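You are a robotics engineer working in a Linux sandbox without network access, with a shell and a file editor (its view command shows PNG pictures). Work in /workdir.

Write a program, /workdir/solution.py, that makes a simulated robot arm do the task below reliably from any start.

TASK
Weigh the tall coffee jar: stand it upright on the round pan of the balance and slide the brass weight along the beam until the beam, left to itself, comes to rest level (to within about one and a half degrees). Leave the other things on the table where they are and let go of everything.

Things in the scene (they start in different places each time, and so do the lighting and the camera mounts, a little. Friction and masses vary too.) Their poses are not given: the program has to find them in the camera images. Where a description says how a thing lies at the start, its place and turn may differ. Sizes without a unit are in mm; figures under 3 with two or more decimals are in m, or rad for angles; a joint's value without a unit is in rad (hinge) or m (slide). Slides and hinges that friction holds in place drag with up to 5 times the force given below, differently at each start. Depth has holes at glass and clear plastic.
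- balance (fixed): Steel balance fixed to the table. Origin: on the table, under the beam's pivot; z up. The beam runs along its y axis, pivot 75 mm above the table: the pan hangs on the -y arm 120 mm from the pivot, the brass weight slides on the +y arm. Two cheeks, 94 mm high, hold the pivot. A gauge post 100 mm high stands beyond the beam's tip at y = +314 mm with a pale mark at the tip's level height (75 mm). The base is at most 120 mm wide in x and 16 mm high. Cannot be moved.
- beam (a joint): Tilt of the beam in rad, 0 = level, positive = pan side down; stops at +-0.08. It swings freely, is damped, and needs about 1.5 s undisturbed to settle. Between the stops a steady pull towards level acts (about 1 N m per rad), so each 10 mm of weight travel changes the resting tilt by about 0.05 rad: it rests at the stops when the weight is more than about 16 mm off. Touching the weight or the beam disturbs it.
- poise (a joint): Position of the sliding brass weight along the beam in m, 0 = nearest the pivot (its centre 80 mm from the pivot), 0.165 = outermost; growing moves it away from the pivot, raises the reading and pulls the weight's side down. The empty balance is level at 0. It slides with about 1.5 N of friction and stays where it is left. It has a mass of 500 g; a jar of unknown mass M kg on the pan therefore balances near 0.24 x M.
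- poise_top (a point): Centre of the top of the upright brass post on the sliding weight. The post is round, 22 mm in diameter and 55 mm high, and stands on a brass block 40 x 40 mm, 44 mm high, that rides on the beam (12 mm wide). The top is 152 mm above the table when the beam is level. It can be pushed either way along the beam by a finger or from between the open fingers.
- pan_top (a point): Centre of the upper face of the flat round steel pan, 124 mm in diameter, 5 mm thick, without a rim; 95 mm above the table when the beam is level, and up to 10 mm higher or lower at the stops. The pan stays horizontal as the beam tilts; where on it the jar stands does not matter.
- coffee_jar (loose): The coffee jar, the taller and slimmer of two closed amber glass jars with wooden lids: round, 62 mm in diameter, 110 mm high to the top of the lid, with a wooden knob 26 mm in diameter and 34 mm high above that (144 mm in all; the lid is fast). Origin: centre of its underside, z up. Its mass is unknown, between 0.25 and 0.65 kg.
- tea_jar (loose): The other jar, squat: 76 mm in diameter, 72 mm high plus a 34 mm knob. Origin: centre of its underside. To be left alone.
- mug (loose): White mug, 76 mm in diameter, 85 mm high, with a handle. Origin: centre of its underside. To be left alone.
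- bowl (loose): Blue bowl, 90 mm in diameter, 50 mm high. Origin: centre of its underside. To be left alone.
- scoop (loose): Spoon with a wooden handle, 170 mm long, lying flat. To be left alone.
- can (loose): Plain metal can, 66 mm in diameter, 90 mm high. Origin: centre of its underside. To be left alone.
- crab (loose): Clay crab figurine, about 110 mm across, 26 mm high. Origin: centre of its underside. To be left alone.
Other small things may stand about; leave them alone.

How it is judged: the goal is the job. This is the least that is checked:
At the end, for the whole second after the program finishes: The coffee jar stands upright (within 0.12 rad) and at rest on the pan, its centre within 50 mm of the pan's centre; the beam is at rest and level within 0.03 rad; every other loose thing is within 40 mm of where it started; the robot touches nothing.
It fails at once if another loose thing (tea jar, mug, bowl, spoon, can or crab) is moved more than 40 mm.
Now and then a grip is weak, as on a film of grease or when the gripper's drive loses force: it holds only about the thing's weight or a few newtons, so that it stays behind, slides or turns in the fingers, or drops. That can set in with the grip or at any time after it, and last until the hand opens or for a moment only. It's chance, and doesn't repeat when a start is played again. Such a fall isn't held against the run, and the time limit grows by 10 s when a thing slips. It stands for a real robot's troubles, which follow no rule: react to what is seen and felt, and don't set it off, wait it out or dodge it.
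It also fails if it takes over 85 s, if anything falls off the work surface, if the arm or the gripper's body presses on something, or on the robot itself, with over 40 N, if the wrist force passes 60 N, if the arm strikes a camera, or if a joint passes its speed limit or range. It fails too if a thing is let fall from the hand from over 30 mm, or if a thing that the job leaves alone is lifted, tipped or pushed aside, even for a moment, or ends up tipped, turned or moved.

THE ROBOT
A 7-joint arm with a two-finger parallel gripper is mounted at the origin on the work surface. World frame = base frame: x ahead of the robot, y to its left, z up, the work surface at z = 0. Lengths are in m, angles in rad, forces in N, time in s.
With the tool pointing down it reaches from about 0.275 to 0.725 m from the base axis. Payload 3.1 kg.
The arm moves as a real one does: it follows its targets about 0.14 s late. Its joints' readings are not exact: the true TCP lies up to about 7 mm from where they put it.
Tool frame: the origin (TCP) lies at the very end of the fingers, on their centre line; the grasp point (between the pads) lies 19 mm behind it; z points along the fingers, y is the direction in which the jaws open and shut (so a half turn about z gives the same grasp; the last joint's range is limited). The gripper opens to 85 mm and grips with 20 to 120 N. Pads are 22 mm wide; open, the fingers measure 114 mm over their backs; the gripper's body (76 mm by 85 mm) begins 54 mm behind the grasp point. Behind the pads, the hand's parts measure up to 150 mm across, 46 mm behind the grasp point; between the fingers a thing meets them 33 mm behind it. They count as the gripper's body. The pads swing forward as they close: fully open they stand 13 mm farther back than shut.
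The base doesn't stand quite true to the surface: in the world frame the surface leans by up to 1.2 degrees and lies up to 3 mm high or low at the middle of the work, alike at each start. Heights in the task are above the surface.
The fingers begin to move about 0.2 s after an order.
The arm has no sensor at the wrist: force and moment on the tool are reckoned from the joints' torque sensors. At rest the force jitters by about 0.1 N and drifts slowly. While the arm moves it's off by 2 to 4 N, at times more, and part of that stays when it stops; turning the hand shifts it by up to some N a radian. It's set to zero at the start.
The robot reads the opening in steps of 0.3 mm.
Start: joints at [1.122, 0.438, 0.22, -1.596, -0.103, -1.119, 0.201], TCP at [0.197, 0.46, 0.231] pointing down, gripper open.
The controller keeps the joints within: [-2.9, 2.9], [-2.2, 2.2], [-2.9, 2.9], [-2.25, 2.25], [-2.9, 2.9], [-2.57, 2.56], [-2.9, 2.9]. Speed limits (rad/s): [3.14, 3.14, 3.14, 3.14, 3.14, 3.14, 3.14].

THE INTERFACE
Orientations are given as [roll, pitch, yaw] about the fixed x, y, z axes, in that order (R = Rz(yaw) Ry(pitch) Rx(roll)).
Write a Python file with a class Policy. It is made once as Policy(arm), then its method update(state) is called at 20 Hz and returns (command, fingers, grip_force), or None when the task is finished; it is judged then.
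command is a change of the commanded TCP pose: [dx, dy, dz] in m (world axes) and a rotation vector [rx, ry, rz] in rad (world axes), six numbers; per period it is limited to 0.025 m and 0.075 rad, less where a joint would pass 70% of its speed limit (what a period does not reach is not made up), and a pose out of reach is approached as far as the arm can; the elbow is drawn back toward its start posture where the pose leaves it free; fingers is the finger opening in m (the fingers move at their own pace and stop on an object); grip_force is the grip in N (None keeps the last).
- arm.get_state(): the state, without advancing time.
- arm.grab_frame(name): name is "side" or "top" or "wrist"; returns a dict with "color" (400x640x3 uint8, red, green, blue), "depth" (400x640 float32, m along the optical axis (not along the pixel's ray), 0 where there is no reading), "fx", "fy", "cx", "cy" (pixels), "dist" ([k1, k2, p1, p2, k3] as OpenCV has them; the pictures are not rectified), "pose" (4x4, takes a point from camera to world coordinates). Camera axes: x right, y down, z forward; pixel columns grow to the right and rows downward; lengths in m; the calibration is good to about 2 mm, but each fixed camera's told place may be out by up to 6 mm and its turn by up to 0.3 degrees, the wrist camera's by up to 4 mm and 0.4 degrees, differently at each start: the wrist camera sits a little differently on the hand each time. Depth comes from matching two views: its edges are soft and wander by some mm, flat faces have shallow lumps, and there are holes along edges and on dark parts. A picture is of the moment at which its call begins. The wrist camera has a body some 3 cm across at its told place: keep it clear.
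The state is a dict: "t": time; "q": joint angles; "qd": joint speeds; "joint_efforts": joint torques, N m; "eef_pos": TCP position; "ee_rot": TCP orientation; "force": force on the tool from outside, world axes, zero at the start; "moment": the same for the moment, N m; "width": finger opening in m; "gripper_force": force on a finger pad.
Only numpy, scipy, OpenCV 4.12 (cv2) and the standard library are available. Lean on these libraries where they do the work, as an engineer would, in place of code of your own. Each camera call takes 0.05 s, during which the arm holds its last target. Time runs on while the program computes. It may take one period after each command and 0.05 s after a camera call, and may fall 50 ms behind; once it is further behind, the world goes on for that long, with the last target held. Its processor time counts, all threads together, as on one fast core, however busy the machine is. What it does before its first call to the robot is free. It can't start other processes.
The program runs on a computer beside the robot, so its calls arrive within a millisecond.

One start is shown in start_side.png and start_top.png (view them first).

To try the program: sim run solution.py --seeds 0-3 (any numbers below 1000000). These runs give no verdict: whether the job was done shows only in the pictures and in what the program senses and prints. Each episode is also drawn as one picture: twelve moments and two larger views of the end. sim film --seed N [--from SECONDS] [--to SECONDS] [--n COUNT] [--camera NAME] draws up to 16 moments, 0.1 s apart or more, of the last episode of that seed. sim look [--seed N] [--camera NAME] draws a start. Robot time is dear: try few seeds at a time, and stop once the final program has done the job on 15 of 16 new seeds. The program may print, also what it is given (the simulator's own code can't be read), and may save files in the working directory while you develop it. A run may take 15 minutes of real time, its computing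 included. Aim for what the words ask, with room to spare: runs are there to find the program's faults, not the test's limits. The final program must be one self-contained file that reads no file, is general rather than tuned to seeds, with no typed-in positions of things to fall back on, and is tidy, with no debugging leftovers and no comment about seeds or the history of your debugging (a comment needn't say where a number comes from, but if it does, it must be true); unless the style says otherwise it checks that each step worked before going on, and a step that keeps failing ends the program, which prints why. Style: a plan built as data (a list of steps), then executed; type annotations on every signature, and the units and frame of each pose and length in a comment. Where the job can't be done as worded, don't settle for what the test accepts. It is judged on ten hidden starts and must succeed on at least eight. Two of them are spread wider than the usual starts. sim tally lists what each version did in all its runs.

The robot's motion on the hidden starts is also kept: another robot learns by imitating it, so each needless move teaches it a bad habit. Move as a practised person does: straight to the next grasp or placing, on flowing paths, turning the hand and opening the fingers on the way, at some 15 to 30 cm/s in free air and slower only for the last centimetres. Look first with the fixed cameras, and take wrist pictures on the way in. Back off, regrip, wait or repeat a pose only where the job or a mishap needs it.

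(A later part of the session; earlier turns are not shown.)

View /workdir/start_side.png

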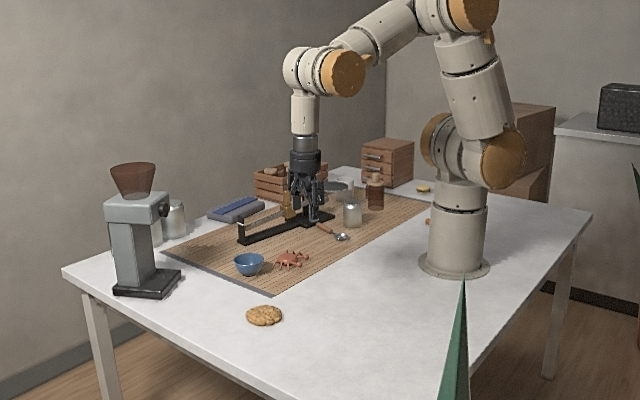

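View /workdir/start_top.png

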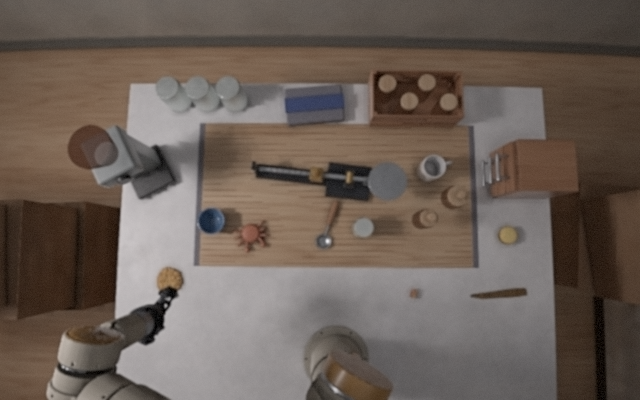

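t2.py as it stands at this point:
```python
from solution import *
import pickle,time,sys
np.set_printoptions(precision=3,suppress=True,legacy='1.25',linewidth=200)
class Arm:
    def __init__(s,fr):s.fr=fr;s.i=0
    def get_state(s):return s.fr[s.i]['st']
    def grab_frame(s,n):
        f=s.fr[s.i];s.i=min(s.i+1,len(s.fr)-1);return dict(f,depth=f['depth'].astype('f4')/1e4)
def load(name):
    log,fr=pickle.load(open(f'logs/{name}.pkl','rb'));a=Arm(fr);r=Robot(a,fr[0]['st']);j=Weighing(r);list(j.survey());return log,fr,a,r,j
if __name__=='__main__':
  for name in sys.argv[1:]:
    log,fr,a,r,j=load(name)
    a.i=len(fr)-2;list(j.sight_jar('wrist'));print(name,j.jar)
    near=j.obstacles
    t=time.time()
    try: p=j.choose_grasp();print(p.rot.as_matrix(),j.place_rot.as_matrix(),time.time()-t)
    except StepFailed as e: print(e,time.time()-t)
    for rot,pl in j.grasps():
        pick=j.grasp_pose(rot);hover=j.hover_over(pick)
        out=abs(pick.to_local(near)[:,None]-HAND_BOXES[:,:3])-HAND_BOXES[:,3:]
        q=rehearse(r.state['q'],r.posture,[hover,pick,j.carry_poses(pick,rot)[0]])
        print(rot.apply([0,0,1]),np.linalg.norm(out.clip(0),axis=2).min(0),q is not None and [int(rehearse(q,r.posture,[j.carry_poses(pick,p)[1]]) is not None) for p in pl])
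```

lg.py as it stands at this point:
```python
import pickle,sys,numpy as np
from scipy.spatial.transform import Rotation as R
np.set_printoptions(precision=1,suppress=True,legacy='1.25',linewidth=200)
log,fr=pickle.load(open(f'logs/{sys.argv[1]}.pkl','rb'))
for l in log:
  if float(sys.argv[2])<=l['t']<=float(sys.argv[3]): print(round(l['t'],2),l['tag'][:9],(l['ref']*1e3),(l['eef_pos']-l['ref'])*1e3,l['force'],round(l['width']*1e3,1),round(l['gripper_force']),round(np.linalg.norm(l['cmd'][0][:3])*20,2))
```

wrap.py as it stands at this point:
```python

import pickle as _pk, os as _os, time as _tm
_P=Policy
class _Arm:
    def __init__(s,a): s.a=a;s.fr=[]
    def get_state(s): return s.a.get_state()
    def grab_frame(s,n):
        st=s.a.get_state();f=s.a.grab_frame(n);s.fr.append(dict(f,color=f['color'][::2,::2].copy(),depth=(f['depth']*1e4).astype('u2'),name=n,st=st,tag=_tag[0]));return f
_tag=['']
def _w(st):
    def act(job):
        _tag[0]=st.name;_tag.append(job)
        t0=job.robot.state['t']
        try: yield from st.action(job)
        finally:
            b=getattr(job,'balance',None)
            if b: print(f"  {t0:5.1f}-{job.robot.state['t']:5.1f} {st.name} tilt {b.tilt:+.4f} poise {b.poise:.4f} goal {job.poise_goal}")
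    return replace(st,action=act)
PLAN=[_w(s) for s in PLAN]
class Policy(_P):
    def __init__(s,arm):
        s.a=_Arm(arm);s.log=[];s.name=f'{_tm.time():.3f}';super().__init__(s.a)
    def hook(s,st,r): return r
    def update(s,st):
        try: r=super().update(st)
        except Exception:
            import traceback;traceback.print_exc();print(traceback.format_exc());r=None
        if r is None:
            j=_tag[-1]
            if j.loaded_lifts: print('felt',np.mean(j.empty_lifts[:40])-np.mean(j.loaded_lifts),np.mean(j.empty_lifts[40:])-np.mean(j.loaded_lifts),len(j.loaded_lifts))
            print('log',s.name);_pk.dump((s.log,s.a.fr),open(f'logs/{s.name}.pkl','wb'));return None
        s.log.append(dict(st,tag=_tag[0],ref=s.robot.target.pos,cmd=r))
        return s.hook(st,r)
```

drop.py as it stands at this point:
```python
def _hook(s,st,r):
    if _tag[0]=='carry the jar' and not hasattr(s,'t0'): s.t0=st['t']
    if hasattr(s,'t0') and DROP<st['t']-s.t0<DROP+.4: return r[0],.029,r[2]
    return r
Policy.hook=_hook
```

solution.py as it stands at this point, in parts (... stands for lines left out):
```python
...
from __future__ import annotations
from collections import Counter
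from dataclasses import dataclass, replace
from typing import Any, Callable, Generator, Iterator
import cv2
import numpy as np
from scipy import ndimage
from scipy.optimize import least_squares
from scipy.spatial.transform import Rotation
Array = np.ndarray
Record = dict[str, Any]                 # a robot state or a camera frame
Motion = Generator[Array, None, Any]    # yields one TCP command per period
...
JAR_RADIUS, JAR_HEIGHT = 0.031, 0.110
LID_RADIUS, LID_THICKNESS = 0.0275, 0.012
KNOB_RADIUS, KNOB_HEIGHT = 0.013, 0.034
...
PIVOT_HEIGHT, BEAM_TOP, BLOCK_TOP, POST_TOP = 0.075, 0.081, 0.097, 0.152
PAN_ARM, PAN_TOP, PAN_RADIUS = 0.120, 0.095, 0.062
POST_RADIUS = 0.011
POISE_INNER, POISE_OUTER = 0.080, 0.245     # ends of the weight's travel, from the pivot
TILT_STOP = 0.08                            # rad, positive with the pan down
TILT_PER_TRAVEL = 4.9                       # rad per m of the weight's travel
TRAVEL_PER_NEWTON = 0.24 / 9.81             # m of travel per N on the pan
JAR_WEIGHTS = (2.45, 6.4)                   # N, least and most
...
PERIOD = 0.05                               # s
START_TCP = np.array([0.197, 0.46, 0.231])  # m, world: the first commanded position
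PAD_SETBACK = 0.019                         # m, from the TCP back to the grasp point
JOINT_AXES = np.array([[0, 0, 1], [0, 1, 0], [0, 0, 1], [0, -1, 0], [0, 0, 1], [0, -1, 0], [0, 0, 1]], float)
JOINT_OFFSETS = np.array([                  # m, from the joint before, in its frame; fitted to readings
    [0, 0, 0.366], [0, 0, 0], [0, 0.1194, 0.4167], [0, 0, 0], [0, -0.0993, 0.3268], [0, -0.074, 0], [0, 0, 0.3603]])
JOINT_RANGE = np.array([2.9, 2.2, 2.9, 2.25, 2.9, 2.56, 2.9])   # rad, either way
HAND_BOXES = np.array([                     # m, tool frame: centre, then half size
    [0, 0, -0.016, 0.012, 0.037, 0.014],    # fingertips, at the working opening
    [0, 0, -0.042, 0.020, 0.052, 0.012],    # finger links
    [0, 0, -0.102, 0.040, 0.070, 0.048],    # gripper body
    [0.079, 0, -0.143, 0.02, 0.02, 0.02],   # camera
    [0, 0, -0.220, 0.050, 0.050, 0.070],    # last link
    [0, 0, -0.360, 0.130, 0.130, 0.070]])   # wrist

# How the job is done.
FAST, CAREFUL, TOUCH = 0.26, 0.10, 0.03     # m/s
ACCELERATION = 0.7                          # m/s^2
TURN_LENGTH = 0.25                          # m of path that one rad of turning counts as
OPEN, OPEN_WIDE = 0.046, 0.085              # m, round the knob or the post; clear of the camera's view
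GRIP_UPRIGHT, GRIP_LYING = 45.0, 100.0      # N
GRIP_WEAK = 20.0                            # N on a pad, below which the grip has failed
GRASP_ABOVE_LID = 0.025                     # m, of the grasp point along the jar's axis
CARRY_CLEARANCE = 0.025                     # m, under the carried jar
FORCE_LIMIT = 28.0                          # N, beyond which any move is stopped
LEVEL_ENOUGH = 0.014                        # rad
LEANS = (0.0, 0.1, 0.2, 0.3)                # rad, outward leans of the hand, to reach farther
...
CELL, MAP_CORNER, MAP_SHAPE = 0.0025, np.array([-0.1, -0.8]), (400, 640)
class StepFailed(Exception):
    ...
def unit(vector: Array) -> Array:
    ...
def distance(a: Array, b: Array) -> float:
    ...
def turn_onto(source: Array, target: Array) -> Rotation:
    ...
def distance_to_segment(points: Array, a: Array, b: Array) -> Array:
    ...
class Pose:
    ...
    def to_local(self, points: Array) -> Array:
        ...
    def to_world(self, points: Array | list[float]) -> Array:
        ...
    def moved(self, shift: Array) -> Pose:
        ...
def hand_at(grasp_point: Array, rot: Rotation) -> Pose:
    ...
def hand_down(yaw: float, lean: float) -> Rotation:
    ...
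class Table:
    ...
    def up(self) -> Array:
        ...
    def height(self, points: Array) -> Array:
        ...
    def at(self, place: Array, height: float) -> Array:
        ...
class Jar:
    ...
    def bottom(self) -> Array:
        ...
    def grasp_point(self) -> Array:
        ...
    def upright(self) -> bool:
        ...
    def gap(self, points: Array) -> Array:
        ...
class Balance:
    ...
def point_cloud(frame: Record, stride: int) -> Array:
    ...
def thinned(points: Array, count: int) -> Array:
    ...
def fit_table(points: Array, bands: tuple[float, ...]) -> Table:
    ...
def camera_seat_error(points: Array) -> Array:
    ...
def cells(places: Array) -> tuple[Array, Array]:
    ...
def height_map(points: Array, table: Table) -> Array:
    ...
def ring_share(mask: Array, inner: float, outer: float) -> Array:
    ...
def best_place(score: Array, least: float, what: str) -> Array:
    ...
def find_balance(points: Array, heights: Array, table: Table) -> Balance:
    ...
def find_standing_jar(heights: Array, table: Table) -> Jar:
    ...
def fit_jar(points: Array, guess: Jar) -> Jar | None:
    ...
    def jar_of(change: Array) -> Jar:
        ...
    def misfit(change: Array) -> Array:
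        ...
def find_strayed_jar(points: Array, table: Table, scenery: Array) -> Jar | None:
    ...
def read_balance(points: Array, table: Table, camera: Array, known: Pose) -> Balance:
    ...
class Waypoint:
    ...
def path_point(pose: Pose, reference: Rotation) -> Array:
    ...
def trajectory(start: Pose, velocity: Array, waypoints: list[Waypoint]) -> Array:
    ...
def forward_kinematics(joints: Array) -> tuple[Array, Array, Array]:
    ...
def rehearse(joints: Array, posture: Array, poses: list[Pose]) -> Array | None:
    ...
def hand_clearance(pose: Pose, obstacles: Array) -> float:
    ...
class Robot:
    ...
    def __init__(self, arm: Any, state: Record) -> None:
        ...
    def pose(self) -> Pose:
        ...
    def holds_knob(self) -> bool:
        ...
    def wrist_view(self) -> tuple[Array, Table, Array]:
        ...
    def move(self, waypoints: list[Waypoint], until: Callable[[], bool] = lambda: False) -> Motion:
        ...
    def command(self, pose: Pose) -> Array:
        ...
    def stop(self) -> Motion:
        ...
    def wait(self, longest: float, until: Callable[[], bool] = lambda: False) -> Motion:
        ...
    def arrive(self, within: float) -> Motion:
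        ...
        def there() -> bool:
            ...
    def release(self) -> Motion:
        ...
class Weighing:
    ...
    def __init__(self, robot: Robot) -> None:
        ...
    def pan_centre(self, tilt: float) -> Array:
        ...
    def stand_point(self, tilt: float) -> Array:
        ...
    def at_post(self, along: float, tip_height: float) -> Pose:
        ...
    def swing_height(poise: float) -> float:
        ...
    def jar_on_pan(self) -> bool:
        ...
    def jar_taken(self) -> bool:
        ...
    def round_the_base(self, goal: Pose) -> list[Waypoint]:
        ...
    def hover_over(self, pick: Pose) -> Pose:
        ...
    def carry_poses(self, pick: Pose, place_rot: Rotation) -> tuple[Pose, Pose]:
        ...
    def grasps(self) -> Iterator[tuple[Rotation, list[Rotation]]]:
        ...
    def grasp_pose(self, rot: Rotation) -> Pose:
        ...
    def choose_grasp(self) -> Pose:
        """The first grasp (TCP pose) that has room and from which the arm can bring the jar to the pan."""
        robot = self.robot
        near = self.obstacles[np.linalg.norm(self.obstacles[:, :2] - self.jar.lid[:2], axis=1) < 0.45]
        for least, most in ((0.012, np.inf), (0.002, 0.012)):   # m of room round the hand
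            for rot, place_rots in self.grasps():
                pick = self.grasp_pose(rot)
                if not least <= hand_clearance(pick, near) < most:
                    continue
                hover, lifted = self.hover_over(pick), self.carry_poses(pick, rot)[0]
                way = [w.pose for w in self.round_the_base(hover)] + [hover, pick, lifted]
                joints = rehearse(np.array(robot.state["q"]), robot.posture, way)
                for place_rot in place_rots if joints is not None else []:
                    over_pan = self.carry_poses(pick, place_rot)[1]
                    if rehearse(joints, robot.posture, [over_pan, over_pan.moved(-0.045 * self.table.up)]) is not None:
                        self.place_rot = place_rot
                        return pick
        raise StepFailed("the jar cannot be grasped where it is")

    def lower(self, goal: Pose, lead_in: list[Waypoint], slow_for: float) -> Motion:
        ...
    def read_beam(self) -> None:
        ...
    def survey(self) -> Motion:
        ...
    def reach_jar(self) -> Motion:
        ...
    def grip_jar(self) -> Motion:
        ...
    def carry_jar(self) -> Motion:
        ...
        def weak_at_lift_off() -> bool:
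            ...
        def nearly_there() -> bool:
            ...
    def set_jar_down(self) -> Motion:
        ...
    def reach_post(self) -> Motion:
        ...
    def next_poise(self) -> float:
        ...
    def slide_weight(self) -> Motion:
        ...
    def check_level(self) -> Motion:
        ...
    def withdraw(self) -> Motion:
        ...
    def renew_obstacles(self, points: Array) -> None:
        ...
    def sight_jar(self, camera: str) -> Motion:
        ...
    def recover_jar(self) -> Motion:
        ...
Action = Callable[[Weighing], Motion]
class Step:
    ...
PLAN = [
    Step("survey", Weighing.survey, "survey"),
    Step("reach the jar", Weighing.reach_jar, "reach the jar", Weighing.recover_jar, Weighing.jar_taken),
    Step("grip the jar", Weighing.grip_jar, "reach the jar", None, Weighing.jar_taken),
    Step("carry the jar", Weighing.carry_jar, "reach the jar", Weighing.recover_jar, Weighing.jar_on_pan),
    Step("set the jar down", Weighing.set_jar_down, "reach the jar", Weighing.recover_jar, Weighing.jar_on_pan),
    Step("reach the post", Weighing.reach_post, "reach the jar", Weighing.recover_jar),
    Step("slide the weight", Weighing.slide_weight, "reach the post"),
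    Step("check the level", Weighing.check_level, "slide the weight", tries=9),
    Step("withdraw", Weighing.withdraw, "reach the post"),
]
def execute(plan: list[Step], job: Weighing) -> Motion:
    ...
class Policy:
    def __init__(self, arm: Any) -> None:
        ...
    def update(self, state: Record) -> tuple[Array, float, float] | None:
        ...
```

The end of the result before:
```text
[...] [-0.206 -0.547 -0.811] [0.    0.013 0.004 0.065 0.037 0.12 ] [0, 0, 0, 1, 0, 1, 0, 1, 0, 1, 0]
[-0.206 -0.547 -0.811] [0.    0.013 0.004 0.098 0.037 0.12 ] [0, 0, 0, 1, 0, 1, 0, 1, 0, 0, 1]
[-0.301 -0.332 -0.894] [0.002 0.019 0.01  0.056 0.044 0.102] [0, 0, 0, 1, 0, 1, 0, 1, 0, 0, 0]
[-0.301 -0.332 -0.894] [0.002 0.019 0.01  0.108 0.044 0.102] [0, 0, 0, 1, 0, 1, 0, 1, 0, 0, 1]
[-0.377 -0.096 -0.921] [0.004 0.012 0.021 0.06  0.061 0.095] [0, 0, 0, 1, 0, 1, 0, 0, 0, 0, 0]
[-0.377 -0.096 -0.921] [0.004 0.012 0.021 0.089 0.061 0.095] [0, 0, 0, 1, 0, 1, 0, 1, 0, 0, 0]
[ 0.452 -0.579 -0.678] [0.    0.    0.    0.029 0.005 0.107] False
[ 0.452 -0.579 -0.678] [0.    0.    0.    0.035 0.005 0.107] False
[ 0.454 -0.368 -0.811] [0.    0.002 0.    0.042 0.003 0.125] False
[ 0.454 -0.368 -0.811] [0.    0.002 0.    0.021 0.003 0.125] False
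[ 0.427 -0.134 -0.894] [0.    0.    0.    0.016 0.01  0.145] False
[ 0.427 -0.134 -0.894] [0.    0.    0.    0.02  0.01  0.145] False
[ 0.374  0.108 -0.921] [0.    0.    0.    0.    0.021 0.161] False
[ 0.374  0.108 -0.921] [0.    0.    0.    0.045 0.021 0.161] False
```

```bash
cd /workdir; python3 - <<'E'
s=open('solution.py').read()
def rep(a,b,n=1):
    global s
    assert s.count(a)>=1,a
    s=s.replace(a,b)
rep("    [0, 0, -0.102, 0.040, 0.070, 0.048],    # gripper body","    [0, 0, -0.075, 0.022, 0.070, 0.021],    # knuckles\n    [0, 0, -0.111, 0.040, 0.045, 0.039],    # gripper body")
rep('''                    if rehearse(joints, robot.posture, [over_pan, over_pan.moved(-0.045 * self.table.up)]) is not None:
''','''                    standing = hand_at(self.stand_point(TILT_STOP) + (JAR_HEIGHT + GRASP_ABOVE_LID) * self.table.up,
                                       place_rot)
                    if (rehearse(joints, robot.posture, [over_pan, standing]) is not None
                            and hand_clearance(standing, self.obstacles) > 0.015):
''')
open('solution.py','w').write(s)
s=open('wrap.py').read()
s=s.replace("if j.loaded_lifts:","if j.loaded_lifts and len(j.empty_lifts)>40:")
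open('wrap.py','w').write(s)
E
sed -i 's/return r\[0\],.029,r\[2\]/return r[0],(.029 if st["t"]-s.t0<DROP+.25 else 0),r[2]/' drop.py
{ cat solution.py wrap.py; echo DROP=0.75; cat drop.py; } > devdrop.py; sim run devdrop.py --seeds 4,7,8,9
```

```text
seed 4: ran (28.4 s, 0.3 s of it while the program computed)
  peaks (forces smoothed over 0.04 s; joint_speed as a share of its limit): {'wrist_N': 9.41, 'joint_speed': 0.35}
  printed:
        0.0-  0.0 survey tilt -0.0568 poise 0.1060 goal None
        0.0-  4.6 reach the jar tilt -0.0568 poise 0.1060 goal None
        4.6-  5.0 grip the jar tilt -0.0568 poise 0.1060 goal None
        5.0-  6.2 carry the jar tilt -0.0568 poise 0.1060 goal None
        6.2-  6.4 set the jar down tilt -0.0568 poise 0.1060 goal None
    set the jar down: the jar slipped out of the fingers; going on from 'reach the jar'.
        7.0- 10.6 reach the jar tilt -0.0568 poise 0.1060 goal None
       10.6- 11.0 grip the jar tilt -0.0568 poise 0.1060 goal None
       11.0- 14.4 carry the jar tilt -0.0568 poise 0.1060 goal None
       14.4- 16.5 set the jar down tilt -0.0568 poise 0.1060 goal None
       16.5- 20.1 reach the post tilt +0.0812 poise 0.1045 goal None
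       20.1- 21.6 slide the weight tilt +0.0812 poise 0.1045 goal 0.16333862283049322
       21.6- 22.5 check the level tilt +0.0156 poise 0.1623 goal 0.16333862283049322
    check the level: the beam rests at +0.016 rad; going on from 'slide the weight'.
       22.5- 23.4 slide the weight tilt +0.0156 poise 0.1623 goal 0.16551881969898105
       23.4- 24.2 check the level tilt +0.0149 poise 0.1628 goal 0.16551881969898105
    check the level: the beam rests at +0.015 rad; going on from 'slide the weight'.
       24.2- 25.1 slide the weight tilt +0.0149 poise 0.1628 goal 0.16582202622991035
       25.1- 26.1 check the level tilt +0.0114 poise 0.1637 goal 0.16582202622991035
       26.1- 27.1 withdraw tilt +0.0113 poise 0.1626 goal 0.16582202622991035
    The beam rests at +0.011 rad; the jar weighs about 0.35 kg.
    felt 4.653077397120616 2.2731833091744043 59
    log 1799221338.762
seed 7: ran (10.63 s, 1.58 s of it while the program computed)
  peaks (forces smoothed over 0.04 s; joint_speed as a share of its limit): {'wrist_N': 20.47, 'joint_speed': 0.26}
  printed:
        0.0-  0.0 survey tilt -0.0655 poise 0.1137 goal None
        0.0-  3.9 reach the jar tilt -0.0655 poise 0.1137 goal None
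        3.9-  4.3 grip the jar tilt -0.0655 poise 0.1137 goal None
        4.3-  5.6 carry the jar tilt -0.0655 poise 0.1137 goal None
    carry the jar: the jar slipped out of the fingers; going on from 'reach the jar'.
        6.9-  6.9 reach the jar tilt -0.0655 poise 0.1137 goal None
    reach the jar: the jar cannot be grasped where it is; going on from 'reach the jar'.
        7.4-  7.4 reach the jar tilt -0.0655 poise 0.1137 goal None
    reach the jar: the jar cannot be grasped where it is; going on from 'reach the jar'.
        8.1-  8.1 reach the jar tilt -0.0655 poise 0.1137 goal None
    reach the jar: the jar cannot be grasped where it is; going on from 'reach the jar'.
        8.8-  8.8 reach the jar tilt -0.0655 poise 0.1137 goal None
    Giving up at 'reach the jar': the jar cannot be grasped where it is.
    log 1799221338.955
seed 8: ran (21.06 s, 0.11 s of it while the program computed)
  peaks (forces smoothed over 0.04 s; joint_speed as a share of its limit): {'wrist_N': 13.95, 'joint_speed': 0.27}
  printed:
        0.0-  0.0 survey tilt -0.0455 poise 0.0961 goal None
        0.0-  4.4 reach the jar tilt -0.0455 poise 0.0961 goal None
        4.4-  4.8 grip the jar tilt -0.0455 poise 0.0961 goal None
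        4.8-  6.0 carry the jar tilt -0.0455 poise 0.0961 goal None
        6.0-  6.2 set the jar down tilt -0.0455 poise 0.0961 goal None
    set the jar down: the jar slipped out of the fingers; going on from 'reach the jar'.
        6.4-  7.8 reach the jar tilt -0.0455 poise 0.0961 goal None
        7.8-  8.2 grip the jar tilt -0.0455 poise 0.0961 goal None
        8.2-  9.4 carry the jar tilt -0.0455 poise 0.0961 goal None
        9.4- 11.0 set the jar down tilt -0.0455 poise 0.0961 goal None
       11.0- 13.3 reach the post tilt +0.0811 poise 0.0941 goal None
       13.3- 14.6 slide the weight tilt +0.0811 poise 0.0941 goal 0.14645521824927127
       14.6- 15.5 check the level tilt +0.0144 poise 0.1481 goal 0.14645521824927127
    check the level: the beam rests at +0.014 rad; going on from 'slide the weight'.
       15.5- 16.3 slide the weight tilt +0.0144 poise 0.1481 goal 0.15106653225652045
       16.3- 17.1 check the level tilt +0.0147 poise 0.1488 goal 0.15106653225652045
    check the level: the beam rests at +0.015 rad; going on from 'slide the weight'.
       17.1- 18.0 slide the weight tilt +0.0147 poise 0.1488 goal 0.1518020629011312
       18.0- 18.8 check the level tilt +0.0077 poise 0.1498 goal 0.1518020629011312
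       18.8- 19.7 withdraw tilt +0.0069 poise 0.1493 goal 0.1518020629011312
    The beam rests at +0.007 rad; the jar weighs about 0.29 kg.
    felt 2.736055040326513 2.6769610571638633 14
    log 1799221338.827
seed 9: ran (29.07 s, 0.32 s of it while the program computed)
  peaks (forces smoothed over 0.04 s; joint_speed as a share of its limit): {'wrist_N': 9.51, 'joint_speed': 0.34}
  printed:
        0.0-  0.0 survey tilt -0.0510 poise 0.1176 goal None
        0.0-  5.0 reach the jar tilt -0.0510 poise 0.1176 goal None
        5.0-  5.4 grip the jar tilt -0.0510 poise 0.1176 goal None
        5.4-  6.7 carry the jar tilt -0.0510 poise 0.1176 goal None
    carry the jar: the jar slipped out of the fingers; going on from 'reach the jar'.
    reach the jar: the jar is nowhere to be seen; going on from 'reach the jar'.
    reach the jar: the jar is nowhere to be seen; going on from 'reach the jar'.
    reach the jar: the jar is nowhere to be seen; going on from 'reach the jar'.
    Giving up at 'reach the jar': the jar is nowhere to be seen.
    log 1799221338.681
seed 4 drawn, picture: /workdir/pics/film_30_4.png
seed 7 drawn, picture: /workdir/pics/film_30_7.png
seed 8 drawn, picture: /workdir/pics/film_30_8.png
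seed 9 drawn, picture: /workdir/pics/film_30_9.png
4 run
```

View /workdir/pics/film_30_4.png

```bash
cd /workdir; python3 - <<'E'
import cv2,numpy as np
cv2.imwrite('m.png',np.vstack([cv2.imread(f'pics/film_30_{k}.png')[675:] for k in (7,9)]))
E
OMP_NUM_THREADS=1 python3 t2.py 1799221338.955; python3 lg.py 1799221338.827 15.4 18.3
```

View /workdir/m.png

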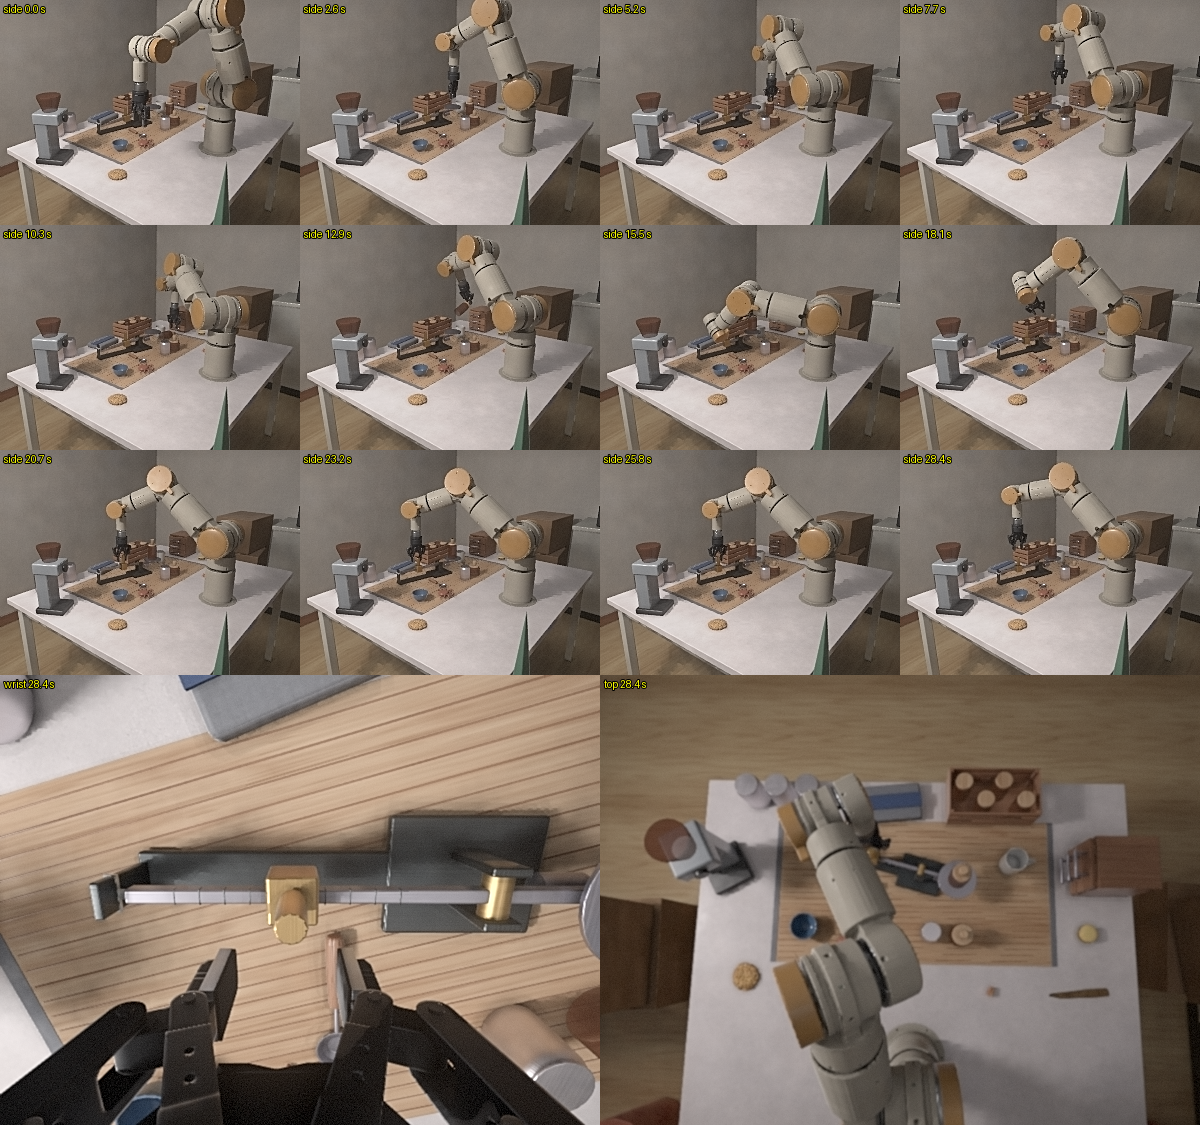

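```text
1799221338.955 Jar(lid=array([ 0.553, -0.012,  0.029]), axis=array([ 0.902,  0.431, -0.031]))
the jar cannot be grasped where it is 0.3196580410003662
[-0.635 -0.304 -0.71 ] [0.    0.    0.    0.    0.    0.    0.076] False
[-0.635 -0.304 -0.71 ] [0.    0.    0.    0.    0.056 0.    0.076] False
[-0.457 -0.219 -0.862] [0.    0.002 0.    0.    0.    0.    0.12 ] False
[-0.457 -0.219 -0.862] [0.    0.002 0.    0.    0.077 0.    0.12 ] False
[-0.25  -0.12  -0.961] [0.    0.003 0.    0.006 0.    0.021 0.136] [0, 0, 1, 1, 0, 1, 0, 1, 0, 0, 0]
[-0.25  -0.12  -0.961] [0.    0.003 0.    0.006 0.089 0.021 0.136] [1, 0, 1, 0, 0, 0, 0, 0, 0, 0, 0]
[-0.028 -0.013 -1.   ] [0.    0.009 0.    0.007 0.003 0.057 0.161] [0, 0, 1, 1, 0, 0, 0, 1, 0, 0, 0]
[-0.028 -0.013 -1.   ] [0.    0.009 0.    0.007 0.103 0.057 0.161] [0, 0, 1, 0, 0, 0, 0, 0, 0, 0, 0]
[-0.757 -0.046 -0.652] [0.    0.    0.    0.    0.    0.    0.039] False
[-0.757 -0.046 -0.652] [0.    0.    0.    0.    0.038 0.    0.039] False
[-0.603  0.091 -0.793] [0.    0.    0.    0.    0.002 0.    0.067] False
[-0.603  0.091 -0.793] [0.    0.    0.    0.    0.046 0.    0.067] False
[-0.411  0.222 -0.884] [0.    0.002 0.    0.    0.015 0.028 0.092] [1, 0, 1, 0, 0, 1, 0, 1, 0, 1, 0]
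[-0.411  0.222 -0.884] [0.    0.002 0.    0.    0.056 0.028 0.092] False
[-0.194  0.339 -0.921] [0.    0.003 0.    0.    0.03  0.036 0.122] [1, 0, 1, 0, 0, 1, 0, 0, 0, 1, 0]
[-0.194  0.339 -0.921] [0.    0.003 0.    0.    0.061 0.036 0.122] [1, 1, 0, 0, 0, 0, 0, 0, 0, 0, 0]
[-0.511 -0.56  -0.652] [0.    0.006 0.    0.    0.    0.    0.028] False
[-0.511 -0.56  -0.652] [0.    0.006 0.    0.    0.059 0.    0.028] False
[-0.308 -0.526 -0.793] [0.    0.01  0.    0.002 0.    0.    0.058] [0, 1, 0, 1, 1, 1, 0, 0, 0, 0, 0]
[-0.308 -0.526 -0.793] [0.    0.01  0.    0.002 0.096 0.    0.058] False
[-0.086 -0.459 -0.884] [0.    0.013 0.003 0.022 0.    0.022 0.116] [0, 1, 0, 1, 1, 1, 0, 0, 0, 0, 0]
[-0.086 -0.459 -0.884] [0.    0.013 0.003 0.022 0.118 0.022 0.116] False
[ 0.142 -0.364 -0.921] [0.    0.015 0.011 0.037 0.009 0.058 0.163] [0, 1, 0, 1, 0, 1, 0, 0, 0, 0, 0]
[ 0.142 -0.364 -0.921] [0.    0.015 0.011 0.037 0.106 0.058 0.163] [0, 0, 0, 0, 1, 0, 0, 0, 0, 0, 0]
15.41 check the [542.9 198.7 115.9] [-0.1 -0.8  0.2] [ 0.3  3.8 -1.6] 45.9 0 0.0
15.46 check the [542.9 198.7 115.9] [-0.1 -0.9  0.2] [ 0.4  3.5 -1.4] 45.9 0 0.0
15.51 slide the [542.8 199.9 115.9] [-0.  -2.1  0.2] [ 0.   3.9 -1.2] 45.9 0 0.02
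15.61 slide the [542.6 202.3 115.9] [ 0.1 -4.8  0.2] [ 0.1  3.8 -1.6] 45.9 0 0.05
15.66 slide the [542.3 206.6 115.9] [ 0.5 -9.2  0.2] [-0.   3.8 -1.5] 45.9 0 0.09
15.71 slide the [542.  210.8 116. ] [  0.8 -13.4   0.1] [ 0.2  3.7 -1.4] 45.9 0 0.08
15.76 slide the [541.8 213.1 116.1] [  0.8 -15.6   0. ] [ 0.3  2.8 -1.6] 45.9 0 0.05
15.81 slide the [541.8 214.2 116.2] [  1.  -14.5   0.3] [ 0.3  2.6 -0.9] 45.9 0 0.02
15.86 slide the [541.8 214.2 116.2] [ 1.8 -9.7  1.7] [ 1.5  3.3 -0.1] 45.9 0 0.0
15.91 slide the [541.8 214.2 116.2] [ 2.1 -5.5  3.1] [ 1.3  4.8 -0.3] 45.9 0 0.0
15.96 slide the [541.8 214.2 116.2] [ 1.8 -2.8  3.2] [ 1.2  4.9 -0.6] 45.9 0 0.0
16.01 slide the [541.8 214.2 116.2] [ 1.2 -1.6  2.5] [ 2.3  2.6 -3.5] 45.9 1 0.0
16.06 slide the [541.8 213.1 116.2] [ 0.6 -0.2  1.8] [ 1.2  3.9 -1.7] 45.9 0 0.02
16.11 slide the [541.9 210.7 116.2] [-0.1  2.5  1.1] [ 1.2  3.2 -1.7] 45.9 0 0.05
16.16 slide the [542.  206.8 116.3] [-0.3  6.4  0.7] [ 0.4  3.5 -1.7] 45.9 0 0.08
16.21 slide the [542.  204.4 116.3] [-0.3  8.5  0.6] [ 0.3  3.  -1.6] 45.9 0 0.05
16.26 slide the [542.1 203.5 116.3] [-0.2  9.5  0.7] [ 0.2  2.8 -1.1] 45.9 0 0.02
16.31 check the [542.1 203.5 116.3] [-0.2  9.4  0.6] [ 0.1  4.1 -1.3] 45.9 0 0.0
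16.36 check the [542.1 203.5 116.3] [-0.8  7.3  0. ] [-0.5  4.9 -1.3] 45.9 0 0.0
16.41 check the [542.1 203.5 116.3] [-1.5  4.3 -1. ] [-0.4  4.1 -1.5] 45.9 0 0.0
16.46 check the [542.1 203.5 116.3] [-1.6  2.2 -1.6] [-1.1  4.5 -0.9] 45.9 0 0.0
16.51 check the [542.1 203.5 116.3] [-1.2  1.1 -1.7] [-0.7  5.1 -0.5] 45.9 0 0.0
16.56 check the [542.1 203.5 116.3] [-0.9  0.4 -1.7] [-0.2  4.9 -0.6] 45.9 0 0.0
16.61 check the [542.1 203.5 116.3] [-0.8  0.2 -1.5] [-0.5  5.5 -1. ] 45.9 0 0.0
16.66 check the [542.1 203.5 116.3] [-0.6  0.3 -1. ] [-0.1  5.  -0.9] 45.9 0 0.0
16.76 check the [542.1 203.5 116.3] [-0.3  0.  -0.3] [-0.1  5.  -0.8] 45.9 0 0.0
16.81 check the [542.1 203.5 116.3] [-0.2 -0.1 -0.1] [-0.6  5.  -0.7] 45.9 0 0.0
16.86 check the [542.1 203.5 116.3] [-0.2 -0.2  0. ] [-0.5  4.7 -0.7] 45.9 0 0.0
16.96 check the [542.1 203.5 116.3] [-0.1 -0.3  0.2] [-0.5  4.7 -0.7] 45.9 0 0.0
17.01 check the [542.1 203.5 116.3] [-0.1 -0.4  0.2] [-0.6  4.7 -0.8] 45.9 0 0.0
17.06 slide the [542.  204.5 116.3] [-0.1 -1.5  0.2] [-0.7  4.9 -0.7] 45.9 0 0.02
17.16 slide the [542.  207.  116.2] [-0.  -4.1  0.3] [-0.5  5.2 -0.4] 45.9 0 0.05
17.21 slide the [541.9 211.2 116.1] [ 0.1 -8.3  0.4] [-0.6  4.9 -0.9] 45.9 0 0.08
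17.26 slide the [541.8 214.6 116.1] [  0.1 -11.7   0.4] [-0.5  5.4 -1.1] 45.9 0 0.07
17.31 slide the [541.8 216.  116.2] [  0.1 -13.1   0.3] [-0.4  4.7 -0.9] 45.9 0 0.03
17.36 slide the [541.8 216.5 116.2] [  0.4 -12.6   0.6] [-0.   3.1 -1.5] 45.9 0 0.01
17.41 slide the [541.8 216.5 116.2] [ 1.5 -9.1  1.8] [ 0.2  4.2 -1.4] 45.9 0 0.0
17.46 slide the [541.8 216.5 116.2] [ 1.9 -5.5  3. ] [-1.5  5.2  0.1] 45.9 0 0.0
17.51 slide the [541.8 216.5 116.2] [ 1.7 -3.5  3. ] [ 0.3  1.9 -1.2] 45.9 1 0.0
17.56 slide the [541.8 216.5 116.2] [ 1.4 -2.7  2.3] [ 1.3  2.4 -1.6] 45.9 1 0.0
17.61 slide the [541.8 216.5 116.2] [ 1.2 -2.5  1.8] [ 1.7  2.3 -1.4] 45.9 1 0.0
17.66 slide the [541.8 216.5 116.2] [ 0.8 -2.2  1.2] [ 0.3  2.2 -1.2] 45.9 1 0.0
17.71 slide the [541.8 215.4 116.3] [ 0.4 -0.9  0.9] [ 0.5  2.5 -1.8] 45.9 1 0.02
17.76 slide the [541.9 212.9 116.3] [0.2 1.9 0.7] [ 0.6  2.4 -1.9] 45.9 1 0.05
17.81 slide the [542.  208.8 116.3] [0.1 6.3 0.5] [ 0.1  2.2 -1.7] 45.9 1 0.08
17.86 slide the [542.  205.7 116.3] [-0.1  9.4  0.5] [-0.3  2.7 -1.7] 45.9 1 0.06
17.91 slide the [542.1 204.5 116.4] [-0.2 10.6  0.5] [-0.5  2.6 -1.4] 45.9 1 0.02
17.96 slide the [542.1 204.2 116.4] [-0.4 10.8  0.3] [-0.6  5.4 -0.2] 45.9 0 0.01
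18.01 check the [542.1 204.2 116.4] [-1.5  8.6 -0.6] [-1.7  5.7 -0.5] 45.9 0 0.0
18.06 check the [542.1 204.2 116.4] [-2.1  5.5 -2. ] [-0.6  5.9 -2. ] 45.9 0 0.0
18.11 check the [542.1 204.2 116.4] [-2.2  2.9 -2.6] [-0.7  4.4 -1.4] 45.9 0 0.0
18.16 check the [542.1 204.2 116.4] [-1.8  1.6 -2.2] [-0.3  4.8 -1.3] 45.9 0 0.0
18.21 check the [542.1 204.2 116.4] [-1.2  1.  -1.5] [-0.1  5.4 -1.5] 45.9 0 0.0
18.26 check the [542.1 204.2 116.4] [-0.7  0.9 -0.8] [ 0.4  4.8 -1.7] 45.9 0 0.0
```

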